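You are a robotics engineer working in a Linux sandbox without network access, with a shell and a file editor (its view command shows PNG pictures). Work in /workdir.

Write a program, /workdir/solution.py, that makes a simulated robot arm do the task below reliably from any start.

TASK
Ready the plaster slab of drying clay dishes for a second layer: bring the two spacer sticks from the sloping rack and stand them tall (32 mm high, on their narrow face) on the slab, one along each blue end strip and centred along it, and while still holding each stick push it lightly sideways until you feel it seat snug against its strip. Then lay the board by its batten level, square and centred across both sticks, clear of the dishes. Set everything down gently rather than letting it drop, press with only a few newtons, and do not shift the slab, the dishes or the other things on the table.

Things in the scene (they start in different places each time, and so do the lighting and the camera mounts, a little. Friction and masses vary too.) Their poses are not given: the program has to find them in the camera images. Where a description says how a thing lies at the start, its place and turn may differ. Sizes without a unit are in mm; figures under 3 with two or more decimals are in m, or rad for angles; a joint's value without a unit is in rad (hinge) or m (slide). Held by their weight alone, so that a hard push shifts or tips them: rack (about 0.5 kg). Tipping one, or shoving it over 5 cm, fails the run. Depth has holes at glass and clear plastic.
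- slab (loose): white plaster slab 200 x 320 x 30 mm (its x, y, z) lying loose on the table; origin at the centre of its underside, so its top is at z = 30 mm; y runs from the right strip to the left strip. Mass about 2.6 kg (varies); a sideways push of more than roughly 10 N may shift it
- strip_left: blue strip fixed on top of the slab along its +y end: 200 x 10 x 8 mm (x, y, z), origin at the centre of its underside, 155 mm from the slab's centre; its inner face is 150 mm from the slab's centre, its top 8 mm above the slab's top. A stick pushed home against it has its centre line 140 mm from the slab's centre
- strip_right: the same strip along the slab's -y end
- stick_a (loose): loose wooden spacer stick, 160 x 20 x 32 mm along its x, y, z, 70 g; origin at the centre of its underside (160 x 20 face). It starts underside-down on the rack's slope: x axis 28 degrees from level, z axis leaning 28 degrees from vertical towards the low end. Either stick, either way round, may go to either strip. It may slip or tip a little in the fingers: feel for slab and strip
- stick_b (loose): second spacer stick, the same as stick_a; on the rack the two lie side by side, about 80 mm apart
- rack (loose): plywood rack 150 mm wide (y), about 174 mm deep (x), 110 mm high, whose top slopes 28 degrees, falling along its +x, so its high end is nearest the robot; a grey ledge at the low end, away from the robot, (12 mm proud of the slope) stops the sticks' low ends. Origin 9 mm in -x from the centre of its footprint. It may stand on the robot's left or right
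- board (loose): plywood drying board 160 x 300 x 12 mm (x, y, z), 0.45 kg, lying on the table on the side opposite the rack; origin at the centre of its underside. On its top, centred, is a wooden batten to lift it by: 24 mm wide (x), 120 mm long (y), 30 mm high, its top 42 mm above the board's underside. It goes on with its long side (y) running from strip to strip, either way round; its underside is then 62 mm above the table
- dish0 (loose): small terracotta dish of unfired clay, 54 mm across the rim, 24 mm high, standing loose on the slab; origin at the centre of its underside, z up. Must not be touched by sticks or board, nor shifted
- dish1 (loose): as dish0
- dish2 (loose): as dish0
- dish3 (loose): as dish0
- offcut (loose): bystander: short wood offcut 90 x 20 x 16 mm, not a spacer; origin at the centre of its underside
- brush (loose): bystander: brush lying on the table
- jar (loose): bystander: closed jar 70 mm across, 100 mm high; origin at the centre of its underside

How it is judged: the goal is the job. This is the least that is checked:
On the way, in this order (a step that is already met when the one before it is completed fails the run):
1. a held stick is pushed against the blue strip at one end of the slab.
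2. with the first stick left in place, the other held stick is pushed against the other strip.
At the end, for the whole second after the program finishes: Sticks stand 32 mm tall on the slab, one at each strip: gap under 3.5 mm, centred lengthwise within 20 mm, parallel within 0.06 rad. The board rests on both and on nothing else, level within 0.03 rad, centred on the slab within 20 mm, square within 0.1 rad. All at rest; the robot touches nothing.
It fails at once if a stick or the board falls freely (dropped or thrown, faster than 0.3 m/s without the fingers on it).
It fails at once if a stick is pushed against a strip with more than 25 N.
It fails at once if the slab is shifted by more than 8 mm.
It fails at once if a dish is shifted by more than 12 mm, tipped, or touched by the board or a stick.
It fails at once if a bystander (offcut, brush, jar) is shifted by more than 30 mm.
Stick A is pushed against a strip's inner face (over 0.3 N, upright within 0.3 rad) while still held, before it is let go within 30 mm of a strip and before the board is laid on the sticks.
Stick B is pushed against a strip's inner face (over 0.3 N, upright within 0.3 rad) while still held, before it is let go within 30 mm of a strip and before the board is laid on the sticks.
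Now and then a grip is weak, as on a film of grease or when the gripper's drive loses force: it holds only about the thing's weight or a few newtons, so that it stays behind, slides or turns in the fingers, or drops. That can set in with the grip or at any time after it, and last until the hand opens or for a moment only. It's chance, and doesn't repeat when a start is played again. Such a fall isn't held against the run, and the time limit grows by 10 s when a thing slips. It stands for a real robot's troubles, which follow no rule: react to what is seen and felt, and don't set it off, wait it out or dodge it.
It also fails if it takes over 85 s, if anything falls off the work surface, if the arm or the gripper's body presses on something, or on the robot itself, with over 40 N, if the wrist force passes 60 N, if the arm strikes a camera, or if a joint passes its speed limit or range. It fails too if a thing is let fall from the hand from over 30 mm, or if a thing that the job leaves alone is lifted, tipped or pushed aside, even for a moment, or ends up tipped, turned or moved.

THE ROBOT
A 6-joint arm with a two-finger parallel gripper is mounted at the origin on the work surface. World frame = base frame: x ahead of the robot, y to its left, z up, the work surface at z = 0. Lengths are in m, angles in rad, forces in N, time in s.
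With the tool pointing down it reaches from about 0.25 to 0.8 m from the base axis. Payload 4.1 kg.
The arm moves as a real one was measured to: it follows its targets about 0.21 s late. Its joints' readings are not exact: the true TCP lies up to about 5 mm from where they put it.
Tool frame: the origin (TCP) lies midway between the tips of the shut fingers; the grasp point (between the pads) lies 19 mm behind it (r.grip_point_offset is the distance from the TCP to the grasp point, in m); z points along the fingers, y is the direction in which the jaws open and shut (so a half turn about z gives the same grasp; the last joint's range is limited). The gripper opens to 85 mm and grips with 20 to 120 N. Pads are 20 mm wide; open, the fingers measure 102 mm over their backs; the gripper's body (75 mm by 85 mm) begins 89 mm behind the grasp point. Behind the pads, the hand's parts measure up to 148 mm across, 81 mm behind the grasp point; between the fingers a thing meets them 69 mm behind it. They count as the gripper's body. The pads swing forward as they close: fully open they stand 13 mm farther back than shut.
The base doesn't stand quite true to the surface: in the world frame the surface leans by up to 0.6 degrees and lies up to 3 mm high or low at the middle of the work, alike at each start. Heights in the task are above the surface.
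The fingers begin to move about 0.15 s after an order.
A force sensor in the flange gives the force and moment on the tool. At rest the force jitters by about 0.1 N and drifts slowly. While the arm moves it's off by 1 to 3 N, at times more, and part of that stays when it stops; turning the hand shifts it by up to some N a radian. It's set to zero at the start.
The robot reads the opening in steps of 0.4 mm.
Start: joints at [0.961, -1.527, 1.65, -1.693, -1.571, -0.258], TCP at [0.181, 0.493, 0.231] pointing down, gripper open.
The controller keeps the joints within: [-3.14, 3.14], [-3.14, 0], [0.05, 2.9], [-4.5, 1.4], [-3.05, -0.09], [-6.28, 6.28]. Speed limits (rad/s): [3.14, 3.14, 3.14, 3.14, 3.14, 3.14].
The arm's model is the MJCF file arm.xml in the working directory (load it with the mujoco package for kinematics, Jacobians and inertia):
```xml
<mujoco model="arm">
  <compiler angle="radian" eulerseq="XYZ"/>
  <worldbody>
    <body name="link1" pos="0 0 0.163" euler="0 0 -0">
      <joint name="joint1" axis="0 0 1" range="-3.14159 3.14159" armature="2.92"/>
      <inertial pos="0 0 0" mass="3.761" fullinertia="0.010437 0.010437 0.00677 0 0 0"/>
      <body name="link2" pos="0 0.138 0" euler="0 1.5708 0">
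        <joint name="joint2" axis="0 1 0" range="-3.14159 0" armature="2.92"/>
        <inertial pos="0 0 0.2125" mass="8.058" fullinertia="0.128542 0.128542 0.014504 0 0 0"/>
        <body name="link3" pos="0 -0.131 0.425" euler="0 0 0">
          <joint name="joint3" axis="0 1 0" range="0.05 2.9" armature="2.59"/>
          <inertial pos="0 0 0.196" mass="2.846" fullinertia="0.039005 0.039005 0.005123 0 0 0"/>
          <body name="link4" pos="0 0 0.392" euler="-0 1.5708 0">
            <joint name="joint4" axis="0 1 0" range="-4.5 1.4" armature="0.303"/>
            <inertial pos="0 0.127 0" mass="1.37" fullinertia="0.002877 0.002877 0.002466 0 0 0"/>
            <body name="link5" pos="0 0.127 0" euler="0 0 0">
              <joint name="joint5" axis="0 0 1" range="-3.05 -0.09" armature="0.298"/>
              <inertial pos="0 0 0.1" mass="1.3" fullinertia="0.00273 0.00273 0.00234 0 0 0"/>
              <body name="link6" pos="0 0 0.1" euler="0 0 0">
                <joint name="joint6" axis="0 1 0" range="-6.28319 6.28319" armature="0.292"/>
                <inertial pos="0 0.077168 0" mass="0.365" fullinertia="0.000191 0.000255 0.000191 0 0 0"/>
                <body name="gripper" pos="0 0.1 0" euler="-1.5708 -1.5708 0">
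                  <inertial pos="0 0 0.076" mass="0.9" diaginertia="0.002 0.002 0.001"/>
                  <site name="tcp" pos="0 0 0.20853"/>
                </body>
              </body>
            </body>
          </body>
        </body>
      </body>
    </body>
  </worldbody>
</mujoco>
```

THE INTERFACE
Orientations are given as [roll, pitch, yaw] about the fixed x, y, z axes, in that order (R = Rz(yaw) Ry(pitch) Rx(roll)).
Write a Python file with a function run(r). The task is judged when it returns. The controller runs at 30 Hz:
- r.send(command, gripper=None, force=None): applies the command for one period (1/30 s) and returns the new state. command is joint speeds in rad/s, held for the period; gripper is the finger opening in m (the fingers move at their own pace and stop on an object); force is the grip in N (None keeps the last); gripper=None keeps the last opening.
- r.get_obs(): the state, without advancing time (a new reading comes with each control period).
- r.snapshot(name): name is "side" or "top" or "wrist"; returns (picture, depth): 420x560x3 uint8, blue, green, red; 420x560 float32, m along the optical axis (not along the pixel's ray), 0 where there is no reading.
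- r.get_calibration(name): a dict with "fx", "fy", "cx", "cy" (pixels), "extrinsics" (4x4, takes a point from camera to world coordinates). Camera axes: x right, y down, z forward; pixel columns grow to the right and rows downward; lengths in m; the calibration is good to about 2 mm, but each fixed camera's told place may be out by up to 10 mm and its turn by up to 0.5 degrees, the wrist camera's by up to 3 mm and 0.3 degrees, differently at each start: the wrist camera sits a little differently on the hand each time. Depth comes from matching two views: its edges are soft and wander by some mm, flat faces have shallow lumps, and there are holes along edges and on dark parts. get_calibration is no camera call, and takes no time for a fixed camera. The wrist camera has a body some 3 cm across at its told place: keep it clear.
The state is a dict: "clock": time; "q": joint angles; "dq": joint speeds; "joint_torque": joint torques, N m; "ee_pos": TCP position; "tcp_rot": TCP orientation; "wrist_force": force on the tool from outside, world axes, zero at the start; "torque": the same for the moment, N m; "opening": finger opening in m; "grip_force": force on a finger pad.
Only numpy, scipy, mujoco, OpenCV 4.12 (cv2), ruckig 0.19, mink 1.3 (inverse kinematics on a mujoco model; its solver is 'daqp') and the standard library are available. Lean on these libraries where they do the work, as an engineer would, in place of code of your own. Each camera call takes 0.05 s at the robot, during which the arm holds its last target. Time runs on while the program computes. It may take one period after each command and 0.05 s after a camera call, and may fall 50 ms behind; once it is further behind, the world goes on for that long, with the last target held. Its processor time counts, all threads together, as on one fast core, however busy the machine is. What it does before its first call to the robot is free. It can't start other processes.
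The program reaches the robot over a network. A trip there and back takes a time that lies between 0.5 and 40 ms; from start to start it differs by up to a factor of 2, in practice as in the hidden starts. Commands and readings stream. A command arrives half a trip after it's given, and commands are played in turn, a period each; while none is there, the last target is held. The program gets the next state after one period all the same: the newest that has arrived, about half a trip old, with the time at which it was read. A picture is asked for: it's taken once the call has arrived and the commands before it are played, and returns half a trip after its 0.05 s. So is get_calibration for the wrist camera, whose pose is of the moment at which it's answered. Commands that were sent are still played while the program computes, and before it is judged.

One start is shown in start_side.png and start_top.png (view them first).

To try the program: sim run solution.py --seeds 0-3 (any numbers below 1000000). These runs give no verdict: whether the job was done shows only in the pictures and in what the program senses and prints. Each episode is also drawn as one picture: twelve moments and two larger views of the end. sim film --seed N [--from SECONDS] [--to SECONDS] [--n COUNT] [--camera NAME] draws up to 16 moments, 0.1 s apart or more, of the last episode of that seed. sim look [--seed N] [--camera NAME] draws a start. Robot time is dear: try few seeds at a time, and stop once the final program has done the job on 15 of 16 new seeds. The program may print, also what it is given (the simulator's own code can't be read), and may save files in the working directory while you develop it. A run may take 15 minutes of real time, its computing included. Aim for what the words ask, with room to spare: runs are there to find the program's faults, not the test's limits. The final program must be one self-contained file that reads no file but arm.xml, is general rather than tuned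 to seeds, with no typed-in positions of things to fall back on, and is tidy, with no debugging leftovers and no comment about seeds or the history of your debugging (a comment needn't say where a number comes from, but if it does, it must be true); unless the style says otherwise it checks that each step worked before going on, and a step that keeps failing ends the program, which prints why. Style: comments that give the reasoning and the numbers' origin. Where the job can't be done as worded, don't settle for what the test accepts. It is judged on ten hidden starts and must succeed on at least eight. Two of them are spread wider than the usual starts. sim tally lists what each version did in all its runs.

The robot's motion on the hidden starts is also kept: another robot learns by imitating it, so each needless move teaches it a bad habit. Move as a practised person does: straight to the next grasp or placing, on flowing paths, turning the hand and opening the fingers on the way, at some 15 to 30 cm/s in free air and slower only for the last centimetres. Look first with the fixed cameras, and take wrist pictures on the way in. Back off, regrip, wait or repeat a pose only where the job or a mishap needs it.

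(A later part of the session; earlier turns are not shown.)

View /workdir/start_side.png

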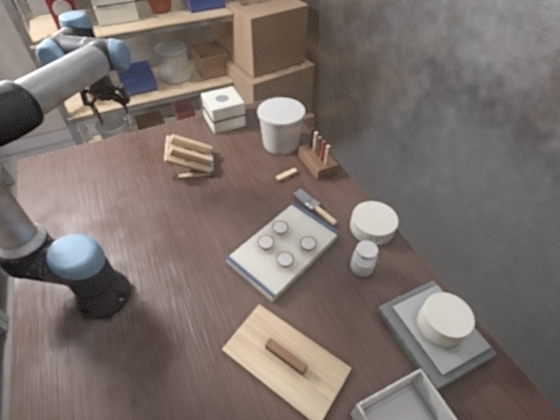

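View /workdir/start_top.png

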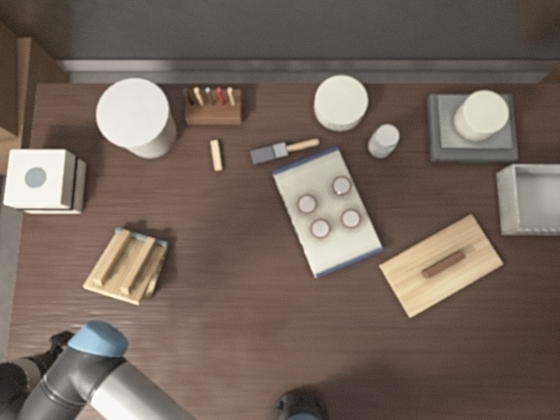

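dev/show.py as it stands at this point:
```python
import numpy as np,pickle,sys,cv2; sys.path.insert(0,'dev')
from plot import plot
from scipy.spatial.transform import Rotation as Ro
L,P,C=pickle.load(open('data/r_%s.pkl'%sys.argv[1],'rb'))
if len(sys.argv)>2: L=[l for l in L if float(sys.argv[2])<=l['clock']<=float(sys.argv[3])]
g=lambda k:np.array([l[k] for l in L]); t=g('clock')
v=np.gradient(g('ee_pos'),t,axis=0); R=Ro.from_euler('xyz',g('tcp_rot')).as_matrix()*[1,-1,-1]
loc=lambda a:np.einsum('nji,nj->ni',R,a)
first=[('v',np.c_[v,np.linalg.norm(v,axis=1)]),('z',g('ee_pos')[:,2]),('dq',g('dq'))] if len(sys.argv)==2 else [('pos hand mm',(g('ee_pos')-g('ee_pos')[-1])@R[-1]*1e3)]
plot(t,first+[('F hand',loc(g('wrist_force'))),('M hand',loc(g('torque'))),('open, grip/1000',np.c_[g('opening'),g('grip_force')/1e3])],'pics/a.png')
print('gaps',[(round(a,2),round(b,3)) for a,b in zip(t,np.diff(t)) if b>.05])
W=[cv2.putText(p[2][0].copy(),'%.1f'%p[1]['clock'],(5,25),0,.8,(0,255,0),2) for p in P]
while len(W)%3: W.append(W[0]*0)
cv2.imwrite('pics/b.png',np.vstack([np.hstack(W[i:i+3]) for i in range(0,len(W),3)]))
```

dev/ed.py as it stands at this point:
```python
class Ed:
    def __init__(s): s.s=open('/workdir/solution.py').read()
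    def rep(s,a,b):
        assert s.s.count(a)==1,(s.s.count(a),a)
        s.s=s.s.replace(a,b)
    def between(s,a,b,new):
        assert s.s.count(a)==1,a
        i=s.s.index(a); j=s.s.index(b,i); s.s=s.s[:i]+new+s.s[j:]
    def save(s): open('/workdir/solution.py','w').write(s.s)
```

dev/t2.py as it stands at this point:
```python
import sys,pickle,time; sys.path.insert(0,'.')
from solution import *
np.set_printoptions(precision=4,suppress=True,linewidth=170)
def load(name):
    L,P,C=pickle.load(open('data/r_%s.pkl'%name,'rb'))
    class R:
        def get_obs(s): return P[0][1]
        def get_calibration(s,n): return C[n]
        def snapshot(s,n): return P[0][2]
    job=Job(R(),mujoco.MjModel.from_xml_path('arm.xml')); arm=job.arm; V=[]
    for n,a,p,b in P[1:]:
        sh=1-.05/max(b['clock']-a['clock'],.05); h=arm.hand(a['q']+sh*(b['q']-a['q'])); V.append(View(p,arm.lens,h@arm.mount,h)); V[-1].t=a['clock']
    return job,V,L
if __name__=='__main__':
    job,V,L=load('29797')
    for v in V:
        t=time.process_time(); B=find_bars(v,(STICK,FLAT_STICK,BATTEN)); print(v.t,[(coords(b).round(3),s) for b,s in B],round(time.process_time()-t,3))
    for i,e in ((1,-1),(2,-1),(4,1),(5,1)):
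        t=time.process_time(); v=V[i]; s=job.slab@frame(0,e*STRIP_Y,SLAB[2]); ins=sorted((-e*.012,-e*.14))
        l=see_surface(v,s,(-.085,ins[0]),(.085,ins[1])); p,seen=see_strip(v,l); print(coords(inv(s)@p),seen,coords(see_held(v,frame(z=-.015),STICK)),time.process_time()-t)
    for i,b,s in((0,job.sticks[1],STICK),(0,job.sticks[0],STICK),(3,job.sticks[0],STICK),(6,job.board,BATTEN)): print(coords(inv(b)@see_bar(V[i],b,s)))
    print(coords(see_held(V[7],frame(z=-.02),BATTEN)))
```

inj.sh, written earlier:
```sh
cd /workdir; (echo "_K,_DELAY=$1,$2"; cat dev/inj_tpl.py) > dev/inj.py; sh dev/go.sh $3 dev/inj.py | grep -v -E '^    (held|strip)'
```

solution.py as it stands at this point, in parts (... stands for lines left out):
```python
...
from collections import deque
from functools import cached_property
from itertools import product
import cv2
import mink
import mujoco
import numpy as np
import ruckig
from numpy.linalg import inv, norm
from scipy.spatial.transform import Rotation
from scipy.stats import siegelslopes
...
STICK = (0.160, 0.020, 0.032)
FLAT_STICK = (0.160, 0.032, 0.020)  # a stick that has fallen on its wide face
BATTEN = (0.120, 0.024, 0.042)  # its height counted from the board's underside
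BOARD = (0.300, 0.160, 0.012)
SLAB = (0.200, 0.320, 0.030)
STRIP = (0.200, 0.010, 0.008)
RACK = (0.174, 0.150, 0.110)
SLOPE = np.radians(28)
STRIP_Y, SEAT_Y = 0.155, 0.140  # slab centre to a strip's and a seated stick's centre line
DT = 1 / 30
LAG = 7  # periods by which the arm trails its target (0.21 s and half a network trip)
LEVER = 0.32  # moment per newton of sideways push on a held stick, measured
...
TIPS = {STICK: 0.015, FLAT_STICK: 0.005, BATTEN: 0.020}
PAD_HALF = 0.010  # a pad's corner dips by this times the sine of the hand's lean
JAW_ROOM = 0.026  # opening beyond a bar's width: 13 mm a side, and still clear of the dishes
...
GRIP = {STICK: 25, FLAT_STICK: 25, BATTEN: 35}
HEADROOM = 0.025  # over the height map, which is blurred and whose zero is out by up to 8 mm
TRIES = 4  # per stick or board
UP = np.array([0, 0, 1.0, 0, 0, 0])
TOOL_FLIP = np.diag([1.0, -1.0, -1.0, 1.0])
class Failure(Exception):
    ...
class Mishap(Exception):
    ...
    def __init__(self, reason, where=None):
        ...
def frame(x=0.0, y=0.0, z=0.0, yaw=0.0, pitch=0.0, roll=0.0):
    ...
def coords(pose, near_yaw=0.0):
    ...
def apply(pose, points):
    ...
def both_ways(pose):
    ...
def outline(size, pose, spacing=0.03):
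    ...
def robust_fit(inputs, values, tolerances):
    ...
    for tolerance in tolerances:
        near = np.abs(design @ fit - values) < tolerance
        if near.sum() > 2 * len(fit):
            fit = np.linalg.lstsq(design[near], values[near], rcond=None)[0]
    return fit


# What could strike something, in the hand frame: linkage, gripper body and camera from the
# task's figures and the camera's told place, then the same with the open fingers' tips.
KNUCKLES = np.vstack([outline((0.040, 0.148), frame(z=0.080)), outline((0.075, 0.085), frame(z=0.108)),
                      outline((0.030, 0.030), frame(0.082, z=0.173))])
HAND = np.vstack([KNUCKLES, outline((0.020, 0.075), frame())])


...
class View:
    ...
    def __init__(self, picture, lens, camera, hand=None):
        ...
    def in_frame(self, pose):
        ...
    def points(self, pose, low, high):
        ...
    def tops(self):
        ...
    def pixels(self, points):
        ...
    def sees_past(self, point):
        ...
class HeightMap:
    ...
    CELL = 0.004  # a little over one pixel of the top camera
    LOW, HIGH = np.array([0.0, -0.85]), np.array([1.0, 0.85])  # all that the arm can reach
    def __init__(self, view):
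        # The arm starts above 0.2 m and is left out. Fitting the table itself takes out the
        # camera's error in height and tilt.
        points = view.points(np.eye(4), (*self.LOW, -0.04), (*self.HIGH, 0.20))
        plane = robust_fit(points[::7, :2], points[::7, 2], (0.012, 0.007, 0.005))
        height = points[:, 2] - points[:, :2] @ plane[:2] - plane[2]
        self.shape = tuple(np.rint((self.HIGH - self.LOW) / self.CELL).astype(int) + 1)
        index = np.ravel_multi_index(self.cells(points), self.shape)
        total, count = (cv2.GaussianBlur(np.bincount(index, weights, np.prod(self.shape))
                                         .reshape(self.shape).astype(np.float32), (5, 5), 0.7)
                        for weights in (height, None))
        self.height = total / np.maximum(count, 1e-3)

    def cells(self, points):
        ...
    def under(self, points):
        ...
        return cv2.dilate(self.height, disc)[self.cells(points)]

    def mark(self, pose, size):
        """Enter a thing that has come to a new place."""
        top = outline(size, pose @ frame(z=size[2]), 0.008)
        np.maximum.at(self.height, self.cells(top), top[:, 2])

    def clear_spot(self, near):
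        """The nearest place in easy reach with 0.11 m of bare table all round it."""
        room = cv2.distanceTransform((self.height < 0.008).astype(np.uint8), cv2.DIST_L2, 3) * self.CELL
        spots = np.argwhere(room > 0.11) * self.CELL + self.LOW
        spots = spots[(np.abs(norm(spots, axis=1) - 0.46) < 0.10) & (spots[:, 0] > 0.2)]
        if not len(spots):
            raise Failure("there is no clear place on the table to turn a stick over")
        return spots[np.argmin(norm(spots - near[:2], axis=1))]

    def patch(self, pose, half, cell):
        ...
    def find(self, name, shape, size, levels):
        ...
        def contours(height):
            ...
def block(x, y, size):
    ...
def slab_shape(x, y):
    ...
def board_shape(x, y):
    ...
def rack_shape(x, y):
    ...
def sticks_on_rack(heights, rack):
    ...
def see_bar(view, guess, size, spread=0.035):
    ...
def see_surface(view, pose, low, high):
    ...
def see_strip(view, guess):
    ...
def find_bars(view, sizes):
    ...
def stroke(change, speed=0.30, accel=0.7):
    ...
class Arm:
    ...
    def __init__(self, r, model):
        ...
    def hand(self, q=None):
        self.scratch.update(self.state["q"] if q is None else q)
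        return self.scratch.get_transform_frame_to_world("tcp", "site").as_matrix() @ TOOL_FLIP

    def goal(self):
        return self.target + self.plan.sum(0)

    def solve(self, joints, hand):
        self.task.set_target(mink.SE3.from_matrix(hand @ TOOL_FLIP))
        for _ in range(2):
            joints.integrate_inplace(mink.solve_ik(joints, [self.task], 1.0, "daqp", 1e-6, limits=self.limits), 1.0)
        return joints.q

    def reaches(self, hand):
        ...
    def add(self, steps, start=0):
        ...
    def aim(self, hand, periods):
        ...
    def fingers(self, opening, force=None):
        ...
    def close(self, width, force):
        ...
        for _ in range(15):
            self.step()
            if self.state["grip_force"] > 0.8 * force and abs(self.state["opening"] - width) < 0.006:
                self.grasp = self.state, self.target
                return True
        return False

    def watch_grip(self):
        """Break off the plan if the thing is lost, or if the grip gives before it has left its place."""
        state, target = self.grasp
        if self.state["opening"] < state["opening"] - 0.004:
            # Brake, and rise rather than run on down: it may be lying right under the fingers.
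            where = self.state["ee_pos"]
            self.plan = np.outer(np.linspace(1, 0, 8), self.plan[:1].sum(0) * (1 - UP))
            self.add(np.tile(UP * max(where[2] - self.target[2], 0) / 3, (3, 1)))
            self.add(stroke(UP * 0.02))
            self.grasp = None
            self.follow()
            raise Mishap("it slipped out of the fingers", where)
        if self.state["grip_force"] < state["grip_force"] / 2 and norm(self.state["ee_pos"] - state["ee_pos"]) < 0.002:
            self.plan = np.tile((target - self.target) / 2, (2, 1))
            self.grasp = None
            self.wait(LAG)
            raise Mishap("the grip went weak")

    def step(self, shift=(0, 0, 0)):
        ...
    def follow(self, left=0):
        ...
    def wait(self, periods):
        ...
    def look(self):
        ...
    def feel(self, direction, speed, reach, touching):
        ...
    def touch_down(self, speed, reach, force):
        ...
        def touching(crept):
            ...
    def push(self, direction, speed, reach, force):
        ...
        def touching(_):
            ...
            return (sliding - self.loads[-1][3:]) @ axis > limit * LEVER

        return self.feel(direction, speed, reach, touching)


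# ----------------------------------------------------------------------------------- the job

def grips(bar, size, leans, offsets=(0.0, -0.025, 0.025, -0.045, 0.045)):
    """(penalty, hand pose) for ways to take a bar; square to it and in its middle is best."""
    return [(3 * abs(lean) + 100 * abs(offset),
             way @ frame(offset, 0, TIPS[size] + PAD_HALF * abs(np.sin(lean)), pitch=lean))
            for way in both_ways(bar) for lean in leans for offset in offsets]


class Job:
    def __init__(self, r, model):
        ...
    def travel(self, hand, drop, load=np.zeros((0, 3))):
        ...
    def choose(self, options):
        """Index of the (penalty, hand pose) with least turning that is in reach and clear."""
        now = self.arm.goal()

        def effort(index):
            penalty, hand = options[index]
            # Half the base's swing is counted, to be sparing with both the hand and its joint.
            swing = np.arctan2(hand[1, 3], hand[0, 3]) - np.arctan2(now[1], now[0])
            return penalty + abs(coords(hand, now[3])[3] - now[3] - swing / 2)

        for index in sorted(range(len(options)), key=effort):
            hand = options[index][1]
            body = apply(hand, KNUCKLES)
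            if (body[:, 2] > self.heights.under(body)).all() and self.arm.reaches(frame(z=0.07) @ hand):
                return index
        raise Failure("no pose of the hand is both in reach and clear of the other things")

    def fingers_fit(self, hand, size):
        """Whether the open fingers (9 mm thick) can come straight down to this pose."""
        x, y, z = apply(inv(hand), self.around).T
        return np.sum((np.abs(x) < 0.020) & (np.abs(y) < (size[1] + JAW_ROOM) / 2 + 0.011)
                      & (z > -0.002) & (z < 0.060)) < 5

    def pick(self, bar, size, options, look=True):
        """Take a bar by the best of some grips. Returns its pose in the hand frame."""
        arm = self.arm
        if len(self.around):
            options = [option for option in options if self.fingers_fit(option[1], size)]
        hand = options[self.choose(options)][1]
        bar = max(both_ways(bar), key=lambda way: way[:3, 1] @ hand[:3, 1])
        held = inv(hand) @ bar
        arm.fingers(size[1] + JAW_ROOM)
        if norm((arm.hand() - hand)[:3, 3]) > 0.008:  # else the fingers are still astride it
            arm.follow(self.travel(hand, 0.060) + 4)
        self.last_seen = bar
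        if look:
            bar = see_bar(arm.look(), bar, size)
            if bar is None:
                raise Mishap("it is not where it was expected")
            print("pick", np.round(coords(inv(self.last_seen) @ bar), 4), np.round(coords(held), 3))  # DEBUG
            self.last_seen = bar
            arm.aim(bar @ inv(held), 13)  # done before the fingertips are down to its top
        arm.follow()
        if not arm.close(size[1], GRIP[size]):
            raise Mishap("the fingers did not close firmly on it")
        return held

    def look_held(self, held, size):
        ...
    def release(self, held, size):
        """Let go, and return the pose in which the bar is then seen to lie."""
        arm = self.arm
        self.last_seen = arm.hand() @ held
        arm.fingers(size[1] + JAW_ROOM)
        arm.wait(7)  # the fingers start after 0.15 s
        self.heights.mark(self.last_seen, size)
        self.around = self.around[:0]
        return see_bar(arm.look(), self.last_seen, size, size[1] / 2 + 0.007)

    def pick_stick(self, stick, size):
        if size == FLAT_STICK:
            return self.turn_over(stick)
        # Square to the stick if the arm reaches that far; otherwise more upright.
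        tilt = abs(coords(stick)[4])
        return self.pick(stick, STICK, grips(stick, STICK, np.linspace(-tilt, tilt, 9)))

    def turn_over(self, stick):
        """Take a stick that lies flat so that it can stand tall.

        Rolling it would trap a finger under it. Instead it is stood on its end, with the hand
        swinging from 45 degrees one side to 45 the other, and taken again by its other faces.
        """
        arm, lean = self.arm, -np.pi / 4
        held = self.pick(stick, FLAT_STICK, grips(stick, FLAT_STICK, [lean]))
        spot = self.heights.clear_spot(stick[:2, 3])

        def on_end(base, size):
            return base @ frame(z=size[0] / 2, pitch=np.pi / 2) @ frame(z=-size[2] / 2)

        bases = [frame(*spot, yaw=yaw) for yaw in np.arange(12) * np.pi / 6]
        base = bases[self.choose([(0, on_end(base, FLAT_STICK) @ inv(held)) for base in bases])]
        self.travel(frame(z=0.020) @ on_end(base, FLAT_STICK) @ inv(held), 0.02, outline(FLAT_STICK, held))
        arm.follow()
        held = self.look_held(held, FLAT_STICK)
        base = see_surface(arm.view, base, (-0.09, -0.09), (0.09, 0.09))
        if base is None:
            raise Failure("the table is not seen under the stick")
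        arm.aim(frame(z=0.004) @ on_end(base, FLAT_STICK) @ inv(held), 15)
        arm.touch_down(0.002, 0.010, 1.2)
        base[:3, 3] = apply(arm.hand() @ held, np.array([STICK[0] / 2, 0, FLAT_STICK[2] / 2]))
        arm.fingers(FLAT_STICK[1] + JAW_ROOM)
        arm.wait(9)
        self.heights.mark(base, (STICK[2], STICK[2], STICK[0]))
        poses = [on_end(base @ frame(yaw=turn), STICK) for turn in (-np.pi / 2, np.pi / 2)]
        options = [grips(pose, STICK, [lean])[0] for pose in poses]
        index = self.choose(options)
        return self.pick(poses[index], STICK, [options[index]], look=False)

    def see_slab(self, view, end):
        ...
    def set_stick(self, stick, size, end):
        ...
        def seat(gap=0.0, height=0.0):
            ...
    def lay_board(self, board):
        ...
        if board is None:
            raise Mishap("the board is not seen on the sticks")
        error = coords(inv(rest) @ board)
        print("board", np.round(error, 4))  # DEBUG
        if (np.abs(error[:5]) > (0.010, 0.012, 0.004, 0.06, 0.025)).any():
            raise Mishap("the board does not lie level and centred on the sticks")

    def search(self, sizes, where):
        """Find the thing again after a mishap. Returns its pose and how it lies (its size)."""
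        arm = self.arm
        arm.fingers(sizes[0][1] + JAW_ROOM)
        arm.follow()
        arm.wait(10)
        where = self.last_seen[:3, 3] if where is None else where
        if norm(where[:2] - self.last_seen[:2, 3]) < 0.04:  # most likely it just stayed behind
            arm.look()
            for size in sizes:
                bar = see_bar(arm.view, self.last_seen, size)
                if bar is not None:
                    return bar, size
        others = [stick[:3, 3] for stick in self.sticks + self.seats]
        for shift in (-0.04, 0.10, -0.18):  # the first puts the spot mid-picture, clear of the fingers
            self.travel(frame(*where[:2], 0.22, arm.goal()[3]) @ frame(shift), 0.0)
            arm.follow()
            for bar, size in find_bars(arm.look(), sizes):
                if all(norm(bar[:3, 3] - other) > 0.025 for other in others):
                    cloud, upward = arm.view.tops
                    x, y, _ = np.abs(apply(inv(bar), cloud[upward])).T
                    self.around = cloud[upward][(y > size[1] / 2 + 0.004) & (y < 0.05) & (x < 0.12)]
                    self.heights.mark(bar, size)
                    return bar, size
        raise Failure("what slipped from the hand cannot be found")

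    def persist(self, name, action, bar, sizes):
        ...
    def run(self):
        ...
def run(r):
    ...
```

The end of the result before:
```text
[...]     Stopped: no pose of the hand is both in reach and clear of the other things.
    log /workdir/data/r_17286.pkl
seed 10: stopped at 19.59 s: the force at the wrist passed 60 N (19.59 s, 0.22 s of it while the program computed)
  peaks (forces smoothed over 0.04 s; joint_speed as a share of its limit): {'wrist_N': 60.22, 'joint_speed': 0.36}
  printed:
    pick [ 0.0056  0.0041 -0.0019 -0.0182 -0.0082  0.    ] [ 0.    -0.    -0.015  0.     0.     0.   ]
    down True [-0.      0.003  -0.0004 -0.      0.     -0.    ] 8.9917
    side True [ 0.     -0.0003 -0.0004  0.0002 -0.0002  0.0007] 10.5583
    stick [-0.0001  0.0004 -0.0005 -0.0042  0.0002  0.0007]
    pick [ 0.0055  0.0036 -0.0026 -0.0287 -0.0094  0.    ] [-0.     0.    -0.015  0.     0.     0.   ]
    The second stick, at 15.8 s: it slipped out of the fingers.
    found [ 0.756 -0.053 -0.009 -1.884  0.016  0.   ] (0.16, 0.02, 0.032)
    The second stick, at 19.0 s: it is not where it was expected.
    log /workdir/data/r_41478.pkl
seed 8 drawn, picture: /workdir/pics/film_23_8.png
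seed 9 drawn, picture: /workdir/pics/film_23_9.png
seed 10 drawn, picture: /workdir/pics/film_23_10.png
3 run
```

```bash
cd /workdir; cp data/r_36286.pkl data/r_dropC.pkl; cp data/r_17286.pkl data/r_dropD.pkl; cp data/r_41478.pkl data/r_dropE.pkl; python - <<'E'
import pickle,cv2,numpy as np
o=[]
for n in 'CDE':
    L,P,C=pickle.load(open('data/r_drop%s.pkl'%n,'rb')); o+=[p[2][0] for p in (P[-2:] if n=='E' else P[-1:])]
cv2.imwrite('pics/c.png',np.vstack([np.hstack(o[:2]),np.hstack(o[2:])]))
E
python dev/show.py dropE 14 20
```

View /workdir/pics/c.png

View /workdir/pics/film_23_10.png

```text
gaps [(np.float64(17.33), np.float64(0.175)), (np.float64(18.88), np.float64(0.125))]
```

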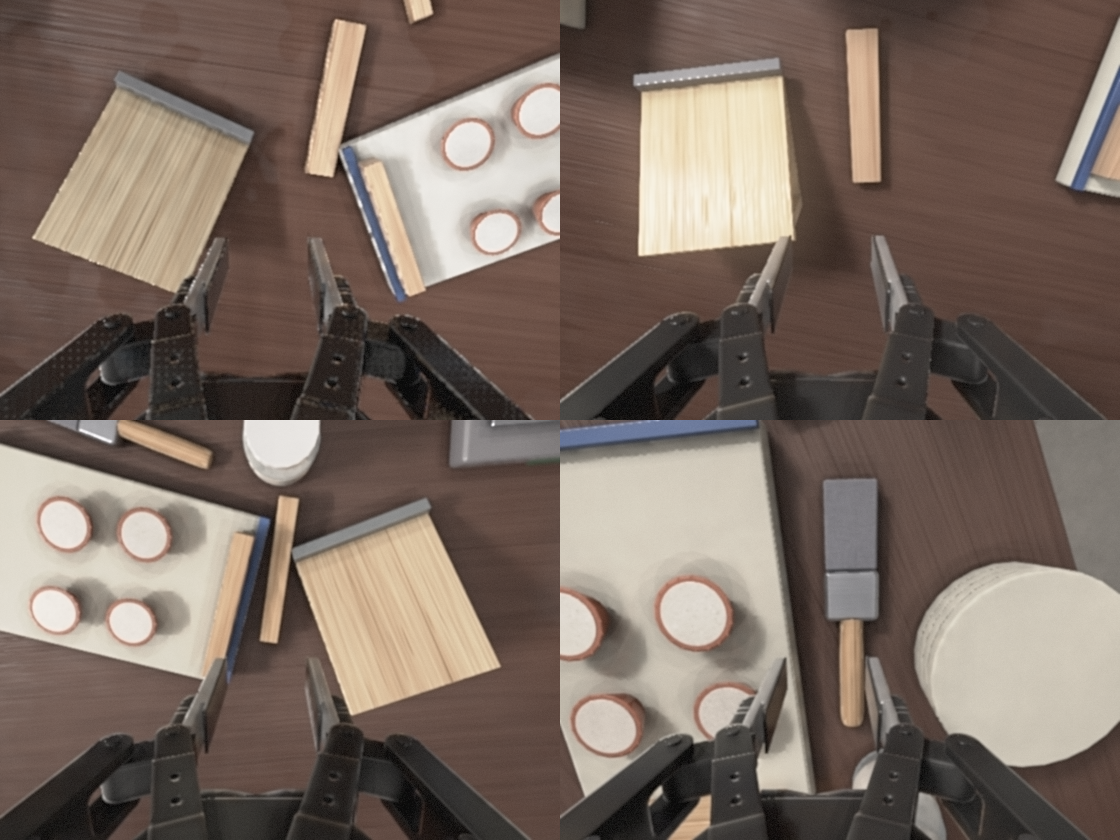

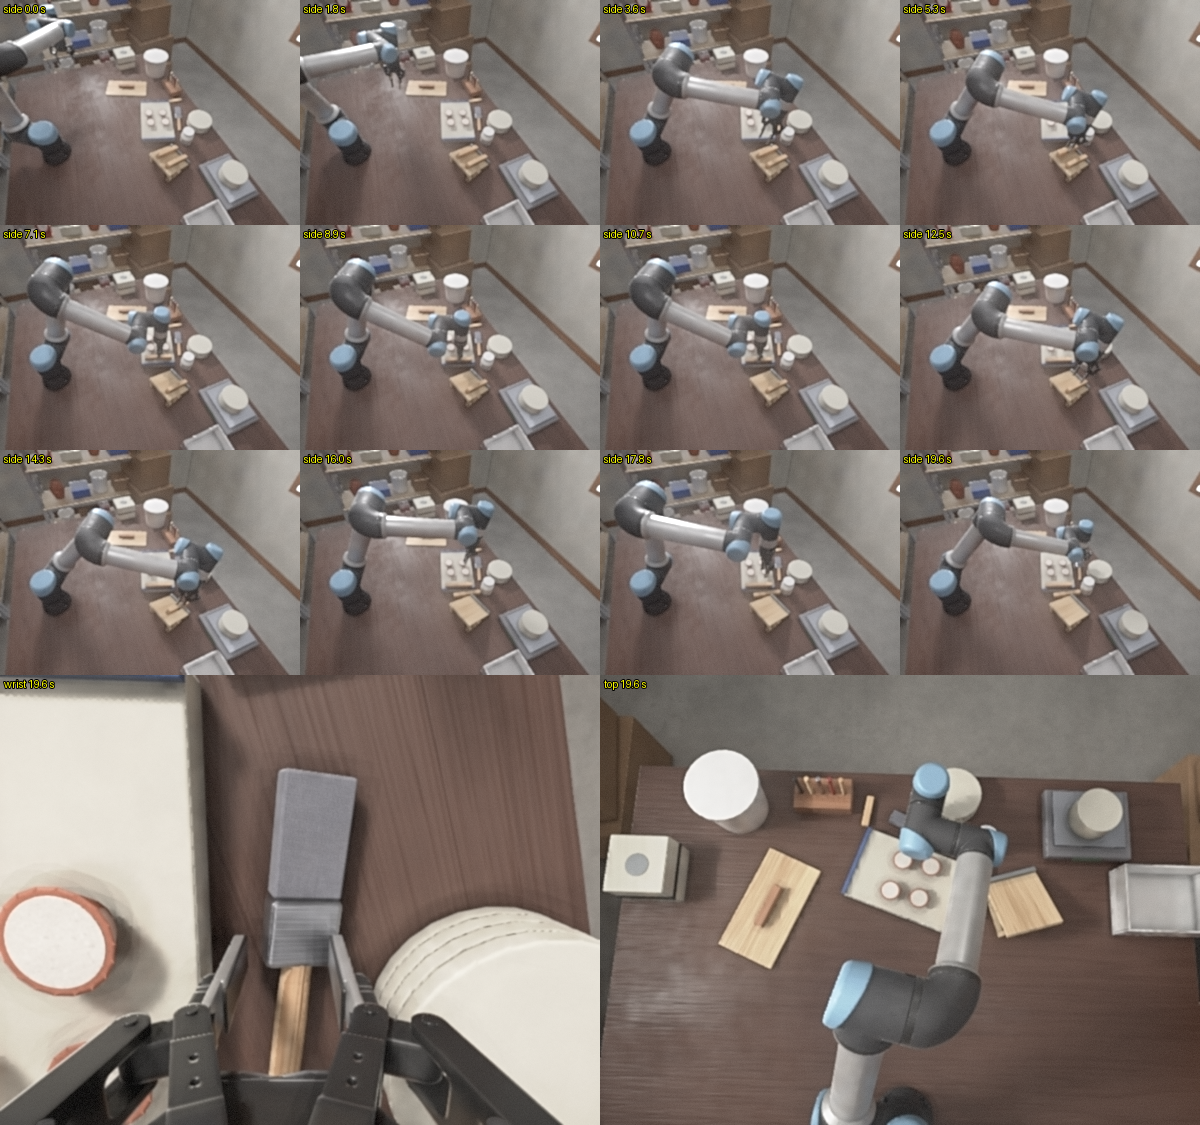

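```bash
cd /workdir; python - <<'E'
import sys; sys.path.insert(0,'dev')
from ed import Ed
e=Ed()
e.between("    def watch_grip","        if self.state[\"grip_force\"] < state",'''    def halt(self):
        """Brake the move under way, and rise rather than run on down."""
        if len(self.plan):
            self.plan = np.outer(np.linspace(1, 0, 8), self.plan[0] * (1 - UP))
            self.add(np.tile(UP * max(self.state["ee_pos"][2] - self.target[2], 0) / 3, (3, 1)))
            self.add(stroke(UP * 0.02))

    def watch_grip(self):
        """Raise a mishap if the thing is lost, or if the grip gives before it has left its place."""
        state, target = self.grasp
        if self.state["opening"] < state["opening"] - 0.004:
            raise Mishap("it slipped out of the fingers", self.state["ee_pos"])
''')
e.rep('''        arm.fingers(sizes[0][1] + JAW_ROOM)
        arm.follow()
        arm.wait(10)
''','''        arm.halt()
        arm.fingers(sizes[0][1] + JAW_ROOM)
        arm.follow()
        arm.wait(10)
''')
e.between("        others = [stick[:3, 3]","        raise Failure(\"what slipped",'''        for shift in (-0.03, 0.11, -0.17):  # the first puts the spot mid-picture, clear of the fingers
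            self.travel(frame(*where[:2], 0.22, arm.goal()[3]) @ frame(shift), 0.0)
            arm.follow()
            found = self.fallen(arm.look(), sizes, where)
            if found:
                return found
''')
e.rep('''    def search(self''','''    def fallen(self, view, sizes, where):
        """The (pose, size) nearest `where` of a bar that does not belong there, or None."""
        def stray(bar, size):
            top = outline(size, bar @ frame(z=size[2]))
            new = np.median(top[:, 2] - self.heights.at_start[self.heights.cells(top)]) > 0.010
            near_old_place = min(norm((bar - place)[:2, 3]) for place in (self.rack, self.board)) < 0.10
            known = any(norm((bar - other)[:3, 3]) < 0.025 for other in self.sticks + self.seats)
            return (new or near_old_place) and not known

        bars = [found for found in find_bars(view, sizes) if stray(*found)]
        if not bars:
            return None
        bar, size = min(bars, key=lambda found: norm(found[0][:2, 3] - where[:2]))
        cloud, upward = view.tops
        x, y, _ = np.abs(apply(inv(bar), cloud[upward])).T
        self.around = cloud[upward][(y > size[1] / 2 + 0.003) & (y < 0.05) & (x < 0.15)]
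        self.heights.mark(bar, size)
        return bar, size

    def search(self''')
e.rep("        self.height = total / np.maximum(count, 1e-3)\n","        self.at_start = total / np.maximum(count, 1e-3)\n        self.height = self.at_start.copy()\n")
e.between("    def fingers_fit","    def pick(self",'''    def fingers_fit(self, hand, opening):
        """Whether the open fingers (9 mm thick) can come straight down to this pose."""
        for above in np.arange(0, 0.06, 0.008):
            x, y, z = apply(inv(frame(z=above) @ hand), self.around).T
            if np.sum((np.abs(x) < PAD_HALF + 0.002) & (np.abs(y) < opening / 2 + 0.011) & (np.abs(z - 0.035) < 0.035)) > 3:
                return False
        return True

''')
e.rep('''        if len(self.around):
            options = [option for option in options if self.fingers_fit(option[1], size)]
''','''        opening = size[1] + JAW_ROOM
        if len(self.around):  # a fallen thing may lie close beside something else
            opening = size[1] + JAW_ROOM / 2
            options = [option for option in options if self.fingers_fit(option[1], opening)]
''')
e.rep('''        arm.fingers(size[1] + JAW_ROOM)
        if norm((arm.hand()''','''        arm.fingers(opening)
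        if norm((arm.hand()''')
e.rep("offsets=(0.0, -0.025, 0.025, -0.045, 0.045)","offsets=(0.0, -0.02, 0.02, -0.04, 0.04, -0.065, 0.065)")
e.rep("np.linspace(-tilt, tilt, 9)","np.linspace(-tilt, tilt, 9 if tilt > 0.1 else 1) * (tilt > 0.1)")
e.save()
E
cat > dev/t7.py <<'E'
import sys; sys.path.insert(0,'dev')
from t2 import *
for n,i,seat in (('dropA',1,0),('dropB',1,0),('dropC',-1,1),('dropD',-1,1),('dropE',-2,1)):
    job,V,L=load(n); v=V[i]; arm=job.arm
    l=min(L,key=lambda l:abs(l['clock']-v.t)); arm.joints.update(l['q']); arm.state=l; arm.target=coords(arm.hand())
    job.seats=[job.slab@frame(0,e*SEAT_Y,.03) for e in (1,-1)]
    job.sticks=[] if seat else [max(job.sticks,key=lambda s:norm((s-job.slab)[:3,3]))]
    bar,size=job.fallen(v,(STICK,FLAT_STICK),(v.hand@frame(.03))[:3,3]); print(n,coords(bar),size)
    t=time.process_time()
    opts=grips(bar,size,[-np.pi/4] if size==FLAT_STICK else [0.])
    for p,h in opts:
        body=apply(h,KNUCKLES)
        print('   ',round(p,2),coords(h)[3].round(2),job.fingers_fit(h,size[1]+.013),(body[:,2]-job.heights.under(body)).min().round(3),arm.reaches(frame(z=.07)@h),arm.scratch.q.round(2))
    print(time.process_time()-t, job.heights.clear_spot(bar[:2,3]))
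E
python dev/t7.py
```

```text
dropA [ 0.4385 -0.2804  0.0008  2.8026  0.0084 -0.    ] (0.16, 0.02, 0.032)
    0.0 2.8 True 0.031 True [-0.83 -1.43  1.94 -2.09 -1.57  2.65]
    2.0 2.8 True 0.038 True [-0.81 -1.39  1.89 -2.08 -1.57  2.67]
    2.0 2.8 True 0.021 True [-0.85 -1.48  1.99 -2.09 -1.57  2.63]
    4.0 2.8 True 0.038 True [-0.8  -1.35  1.83 -2.07 -1.57  2.68]
    4.0 2.8 True 0.015 True [-0.87 -1.53  2.04 -2.1  -1.57  2.61]
    6.5 2.8 True 0.036 True [-0.78 -1.29  1.76 -2.05 -1.57  2.7 ]
    6.5 2.8 True 0.011 True [-0.9  -1.58  2.1  -2.1  -1.57  2.58]
    0.0 -0.34 True 0.031 True [-0.83 -1.43  1.94 -2.09 -1.57 -0.49]
    2.0 -0.34 True 0.021 True [-0.85 -1.48  1.99 -2.09 -1.57 -0.51]
    2.0 -0.34 True 0.038 True [-0.81 -1.39  1.89 -2.08 -1.57 -0.47]
    4.0 -0.34 True 0.015 True [-0.87 -1.53  2.04 -2.1  -1.57 -0.53]
    4.0 -0.34 True 0.038 True [-0.8  -1.35  1.83 -2.07 -1.57 -0.46]
    6.5 -0.34 True 0.011 True [-0.9  -1.58  2.1  -2.1  -1.57 -0.56]
    6.5 -0.34 True 0.036 True [-0.78 -1.29  1.76 -2.05 -1.57 -0.44]
0.31996736800000014 [ 0.204 -0.298]
dropB [ 0.5061 -0.3195  0.0013 -3.1026  0.0057  0.    ] (0.16, 0.02, 0.032)
    0.0 -3.1 True 0.022 True [-0.79 -1.26  1.72 -2.03 -1.57 -3.97]
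    2.0 -3.1 True 0.031 True [-0.77 -1.22  1.67 -2.02 -1.57 -3.95]
    2.0 -3.1 True 0.006 True [-0.82 -1.3   1.77 -2.05 -1.57 -4.  ]
    4.0 -3.1 True 0.052 True [-0.74 -1.19  1.61 -2.   -1.57 -3.92]
    4.0 -3.1 True -0.007 True [-0.84 -1.33  1.81 -2.06 -1.57 -4.03]
    6.5 -3.1 True 0.061 True [-0.72 -1.14  1.55 -1.98 -1.57 -3.9 ]
    6.5 -3.1 True -0.026 True [-0.88 -1.37  1.87 -2.07 -1.57 -4.06]
    0.0 0.04 True 0.022 True [-0.79 -1.26  1.72 -2.03 -1.57 -0.83]
    2.0 0.04 True 0.006 True [-0.82 -1.3   1.77 -2.04 -1.57 -0.86]
    2.0 0.04 True 0.031 True [-0.77 -1.22  1.67 -2.02 -1.57 -0.81]
    4.0 0.04 True -0.007 True [-0.84 -1.33  1.81 -2.06 -1.57 -0.88]
    4.0 0.04 True 0.052 True [-0.74 -1.19  1.61 -2.   -1.57 -0.78]
    6.5 0.04 True -0.026 True [-0.88 -1.37  1.87 -2.07 -1.57 -0.92]
    6.5 0.04 True 0.061 True [-0.72 -1.14  1.55 -1.98 -1.57 -0.75]
0.3406612980000001 [ 0.34  -0.242]
dropC [ 0.5583  0.2232  0.003   3.1065  0.0057 -0.    ] (0.16, 0.032, 0.02)
    2.36 3.11 True 0.034 True [ 0.1  -0.67  0.8  -0.93 -1.47 -3.04]
    4.36 3.11 True 0.035 False [ 0.1  -0.6   0.68 -0.87 -1.47 -3.04]
    4.36 3.11 True 0.034 True [ 0.11 -0.73  0.91 -0.98 -1.47 -3.04]
    6.36 3.11 True 0.046 False [ 0.1  -0.53  0.53 -0.8  -1.47 -3.05]
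    6.36 3.11 False 0.034 True [ 0.11 -0.78  1.01 -1.03 -1.47 -3.04]
    8.86 3.11 True 0.044 False [ 0.09 -0.4   0.28 -0.68 -1.48 -3.05]
    8.86 3.11 False 0.034 True [ 0.12 -0.85  1.12 -1.07 -1.46 -3.03]
    2.36 -0.04 True 0.022 True [ 0.27 -1.29  2.33 -3.38 -1.78  0.21]
    4.36 -0.04 False 0.014 True [ 0.28 -1.32  2.38 -3.4  -1.79  0.23]
    4.36 -0.04 True 0.022 True [ 0.25 -1.26  2.29 -3.37 -1.77  0.2 ]
    6.36 -0.04 False 0.021 True [ 0.3  -1.34  2.42 -3.41 -1.81  0.24]
    6.36 -0.04 True 0.024 True [ 0.24 -1.23  2.24 -3.35 -1.76  0.19]
    8.86 -0.04 False 0.02 True [ 0.32 -1.38  2.47 -3.42 -1.82  0.26]
    8.86 -0.04 True 0.027 True [ 0.22 -1.2   2.18 -3.33 -1.75  0.18]
0.29881418999999987 [0.328 0.234]
dropD [ 0.5398  0.3144  0.0023 -2.8542  0.0142  0.    ] (0.16, 0.032, 0.02)
    2.36 -2.85 True 0.034 False [ 0.31 -0.57  0.61 -0.84 -1.56  3.15]
    4.36 -2.85 True 0.035 False [ 0.3  -0.47  0.41 -0.75 -1.56  3.15]
    4.36 -2.85 True 0.034 True [ 0.31 -0.64  0.75 -0.91 -1.56  3.15]
    6.36 -2.85 True 0.049 False [ 0.3  -0.29  0.05 -0.57 -1.56  3.15]
    6.36 -2.85 True 0.023 True [ 0.31 -0.71  0.87 -0.96 -1.56  3.15]
    8.86 -2.85 True -0.056 False [ 0.3  -0.29  0.05 -0.61 -1.56  3.15]
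    8.86 -2.85 True 0.013 True [ 0.31 -0.78  1.   -1.02 -1.56  3.16]
    2.36 0.29 True -0.03 True [ 0.32 -1.27  2.32 -3.43 -1.6   0.03]
    4.36 0.29 True -0.042 True [ 0.33 -1.3   2.37 -3.45 -1.6   0.03]
    4.36 0.29 True -0.018 True [ 0.32 -1.24  2.27 -3.4  -1.6   0.02]
    6.36 0.29 True -0.028 True [ 0.33 -1.33  2.42 -3.47 -1.6   0.03]
    6.36 0.29 True -0.006 True [ 0.32 -1.21  2.22 -3.38 -1.6   0.02]
    8.86 0.29 True -0.001 True [ 0.33 -1.37  2.49 -3.49 -1.6   0.03]
    8.86 0.29 True 0.01 True [ 0.32 -1.17  2.15 -3.35 -1.59  0.02]
0.37465785699999987 [0.456 0.166]
dropE [ 0.6093 -0.1901  0.0016  2.9225  0.0071 -0.    ] (0.16, 0.02, 0.032)
    0.0 2.92 False -0.0 True [-0.51 -1.17  1.6  -2.   -1.57 -3.44]
    2.0 2.92 False 0.011 True [-0.51 -1.13  1.53 -1.98 -1.57 -3.43]
    2.0 2.92 True -0.008 True [-0.52 -1.22  1.66 -2.02 -1.57 -3.45]
    4.0 2.92 False 0.022 True [-0.5  -1.09  1.46 -1.95 -1.57 -3.42]
    4.0 2.92 True -0.01 True [-0.54 -1.26  1.72 -2.04 -1.57 -3.46]
    6.5 2.92 True -0.002 True [-0.49 -1.03  1.37 -1.92 -1.57 -3.41]
    6.5 2.92 True -0.01 True [-0.55 -1.32  1.79 -2.06 -1.57 -3.47]
    0.0 -0.22 False -0.0 True [-0.51 -1.17  1.6  -2.   -1.57 -0.3 ]
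    2.0 -0.22 True -0.008 True [-0.52 -1.22  1.66 -2.02 -1.57 -0.31]
    2.0 -0.22 False 0.011 True [-0.51 -1.13  1.53 -1.98 -1.57 -0.29]
    4.0 -0.22 True -0.01 True [-0.54 -1.26  1.72 -2.04 -1.57 -0.32]
    4.0 -0.22 False 0.022 True [-0.5  -1.09  1.46 -1.95 -1.57 -0.28]
    6.5 -0.22 True -0.01 True [-0.55 -1.32  1.79 -2.06 -1.57 -0.33]
    6.5 -0.22 True -0.002 True [-0.49 -1.03  1.37 -1.92 -1.57 -0.27]
0.32997303099999975 [ 0.384 -0.182]
```

```bash
cd /workdir; python - <<'E'
import sys; sys.path.insert(0,'dev')
from ed import Ed
e=Ed()
e.between("# What could strike","HAND = ",'''# What could strike something, in the hand frame: the fingers' backs, their linkage, the gripper's
# body (all from the task's figures) and the wrist camera; then the same with the open fingertips.
KNUCKLES = np.vstack([outline((0.030, 0.102), frame(z=0.055)), outline((0.040, 0.148), frame(z=0.095)),
                      outline((0.075, 0.085), frame(z=0.108)), outline((0.030, 0.030), frame(0.082, z=0.173))])
''')
e.rep('''    def clear_spot(''','''    def refresh(self, points):
        """Replace the heights wherever a newer picture shows a surface."""
        self.height[self.cells(points)] = 0
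        np.maximum.at(self.height, self.cells(points), points[:, 2])

    def clear_spot(''')
e.rep('''        x, y, _ = np.abs(apply(inv(bar), cloud[upward])).T
        self.around = cloud[upward][(y > size[1] / 2 + 0.003) & (y < 0.05) & (x < 0.15)]
        self.heights.mark(bar, size)
''','''        tops = cloud[upward & (cloud[..., 2] < view.hand[2, 3] - 0.02)]
        x, y, _ = np.abs(apply(inv(bar), tops)).T
        self.around = tops[(y > size[1] / 2 + 0.003) & (y < 0.05) & (x < 0.15)]
        self.heights.refresh(tops)
''')
e.between("    def solve(","    def add(",'''    def solve(self, joints, hand, rounds=2):
        self.task.set_target(mink.SE3.from_matrix(hand @ TOOL_FLIP))
        for _ in range(rounds):
            joints.integrate_inplace(mink.solve_ik(joints, [self.task], 1.0, "daqp", 1e-6, limits=self.limits), 1.0)
        return joints.q

    def wrist_at(self, hand):
        """Where the three wrist joints would be, or None if the pose needs a nearly straight or
        tightly folded elbow. The way there is traced so as to stay in the same posture."""
        self.scratch.update(self.joints.q)
        for pose in np.linspace(self.target, coords(hand, self.target[3]), 6)[1:]:
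            self.solve(self.scratch, frame(*pose), 1)
        q = self.solve(self.scratch, hand)
        if 0.7 < q[2] < 2.5 and norm((self.hand(q) - hand)[:3, 3]) < 0.002:
            return np.array([self.scratch.data.body(link).xpos for link in ("link4", "link5", "link6")])
        return None

''')
e.between("            body = apply(hand, KNUCKLES)","        raise Failure(\"no pose",'''            body = apply(hand, KNUCKLES)
            if (body[:, 2] < self.heights.under(body)).any():
                continue
            # It must be in reach from 70 mm above as well, with room for the wrist's housings.
            wrist = self.arm.wrist_at(frame(z=0.07) @ hand)
            if wrist is not None and (wrist[:, 2] - 0.07 > self.heights.under(wrist) + 0.09).all():
                return index
''')
e.rep('''        swinging from 45 degrees one side to 45 the other, and taken again by its other faces.''','''        swinging from 30 degrees one side to 60 the other, and taken again by its other faces.''')
e.rep("lean = self.arm, -np.pi / 4","lean = self.arm, -np.pi / 6")
e.save()
E
sh dev/inj.sh 2 1.2 8-10
```

```text
seed 8: ran (38.87 s, 0.34 s of it while the program computed)
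  peaks (forces smoothed over 0.04 s; joint_speed as a share of its limit): {'wrist_N': 5.29, 'joint_speed': 0.44}
  printed:
    pick [ 0.0065  0.0037  0.0005  0.0124 -0.0058 -0.    ] [-0.     0.    -0.015  0.     0.    -0.   ]
    The first stick, at 3.6 s: the grip went weak.
    found [ 0.444  0.367  0.065 -0.284  0.483  0.006] (0.16, 0.02, 0.032)
    pick [-0.     -0.0001 -0.     -0.0002  0.0008  0.    ] [ 0.    -0.    -0.015  0.     0.     0.   ]
    The first stick, at 6.6 s: it slipped out of the fingers.
    found [ 4.430e-01  2.380e-01  2.000e-03 -3.072e+00  9.000e-03 -0.000e+00] (0.16, 0.02, 0.032)
    pick [ 0.0003 -0.0001  0.0022  0.004   0.001   0.    ] [ 0.     0.    -0.015  0.     0.     0.   ]
    down True [-0.     -0.003  -0.0001  0.      0.     -0.    ] 14.6667
    side True [ 0.      0.     -0.     -0.     -0.0001 -0.0008] 16.1333
    stick [-0.     -0.0003 -0.     -0.001   0.0003 -0.0008]
    pick [ 0.0058  0.0013  0.0004  0.0353 -0.0056 -0.    ] [-0.     0.    -0.015  0.     0.    -0.   ]
    down True [-0.      0.003  -0.0003 -0.      0.      0.    ] 24.725
    side True [ 0.     -0.0001 -0.0004  0.0003 -0.0001  0.0005] 26.1917
    stick [ 0.0005 -0.     -0.0004  0.0013  0.0003  0.0005]
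    pick [ 0.0034  0.0034  0.0006 -0.0162 -0.0018 -0.    ] [-0.   -0.   -0.02  0.    0.    0.  ]
    The board, at 30.1 s: the grip went weak.
    found [ 0.485 -0.398  0.001  0.748 -0.002 -0.   ] (0.12, 0.024, 0.042)
    pick [ 0.0001  0.0001 -0.     -0.0021 -0.0003  0.    ] [-0.    0.   -0.02  0.    0.    0.  ]
    down True [ 0.      0.     -0.0001 -0.      0.      0.0001] 36.1167
    board [-0.      0.0002 -0.0001 -0.0002  0.0051  0.0001]
    Both sticks are seated and the board lies on them.
    log /workdir/data/r_36286.pkl
seed 9: ran (46.57 s, 0.27 s of it while the program computed)
  peaks (forces smoothed over 0.04 s; joint_speed as a share of its limit): {'wrist_N': 5.96, 'joint_speed': 0.72}
  printed:
    pick [-0.0074 -0.0055 -0.0074  0.0188 -0.0136 -0.    ] [ 0.     0.    -0.015  0.     0.     0.   ]
    The first stick, at 3.5 s: the grip went weak.
    found [0.473 0.421 0.064 0.341 0.475 0.01 ] (0.16, 0.02, 0.032)
    pick [-0.0004  0.      0.      0.0012 -0.0001  0.    ] [ 0.     0.    -0.015  0.     0.     0.   ]
    The first stick, at 6.5 s: it slipped out of the fingers.
    found [ 5.270e-01  2.910e-01  2.000e-03 -2.863e+00  1.100e-02 -0.000e+00] (0.16, 0.032, 0.02)
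    pick [-0.0009  0.0005  0.0029  0.0012  0.006   0.    ] [ 0.012  0.    -0.019  0.     0.524 -0.   ]
    down True [ 0.     0.003 -0.    -0.    -0.    -0.   ] 24.125
    side True [-0.     -0.0001 -0.      0.0002  0.0001  0.0005] 25.5917
    stick [-0.0009  0.0002  0.0001  0.0054  0.0008  0.0005]
    pick [ 0.0128  0.0041 -0.0078  0.0058  0.0099 -0.    ] [ 0.002  0.    -0.016  0.    -0.122  0.   ]
    down True [ 0.     -0.003  -0.0003 -0.     -0.     -0.    ] 35.2833
    side True [-0.0001 -0.0008 -0.0003  0.0001  0.0002 -0.0006] 36.45
    stick [-0.0002 -0.0005 -0.0002  0.0003 -0.0008 -0.0006]
    pick [ 0.0097  0.0069 -0.0001  0.0227  0.0067  0.    ] [ 0.    0.   -0.02  0.    0.    0.  ]
    down True [ 0.      0.      0.0002 -0.     -0.0001  0.0002] 43.8167
    board [ 0.0001 -0.      0.     -0.0072 -0.0031  0.0002]
    Both sticks are seated and the board lies on them.
    log /workdir/data/r_17286.pkl
seed 10: ran (32.78 s, 0.17 s of it while the program computed)
  peaks (forces smoothed over 0.04 s; joint_speed as a share of its limit): {'wrist_N': 4.65, 'joint_speed': 0.35}
  printed:
    pick [ 0.0057  0.0041 -0.0019 -0.0179 -0.0074  0.    ] [ 0.    -0.    -0.015  0.     0.     0.   ]
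    down True [-0.      0.003  -0.0004 -0.      0.     -0.    ] 9.0
    side True [ 0.     -0.0002 -0.0004  0.0002 -0.0002  0.0007] 10.5333
    stick [-0.0003  0.0004 -0.0005 -0.0046  0.0003  0.0007]
    pick [ 0.005   0.0038 -0.0026 -0.0287 -0.0083  0.    ] [-0.     0.    -0.015  0.     0.     0.   ]
    The second stick, at 14.1 s: the grip went weak.
    found [ 0.577 -0.336  0.063  0.262  0.482 -0.016] (0.16, 0.02, 0.032)
    pick [ 0.     -0.0001  0.      0.0007 -0.0003  0.    ] [ 0.    -0.    -0.015  0.     0.     0.   ]
    down True [-0.     -0.003  -0.0005 -0.      0.0001 -0.    ] 20.65
    side True [ 0.0001 -0.0003 -0.0005 -0.0004 -0.     -0.0008] 22.0167
    stick [ 0.     -0.0004 -0.0005 -0.0047 -0.0002 -0.0008]
    pick [ 0.0046 -0.0045  0.0023  0.013  -0.007   0.    ] [ 0.    0.   -0.02  0.    0.    0.  ]
    down True [-0.     -0.0001 -0.0005  0.      0.     -0.0001] 30.0333
    board [-0.0003 -0.0002 -0.0005 -0.0056  0.0026 -0.0001]
    Both sticks are seated and the board lies on them.
    log /workdir/data/r_41478.pkl
seed 8 drawn, picture: /workdir/pics/film_26_8.png
seed 9 drawn, picture: /workdir/pics/film_26_9.png
seed 10 drawn, picture: /workdir/pics/film_26_10.png
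3 run
```

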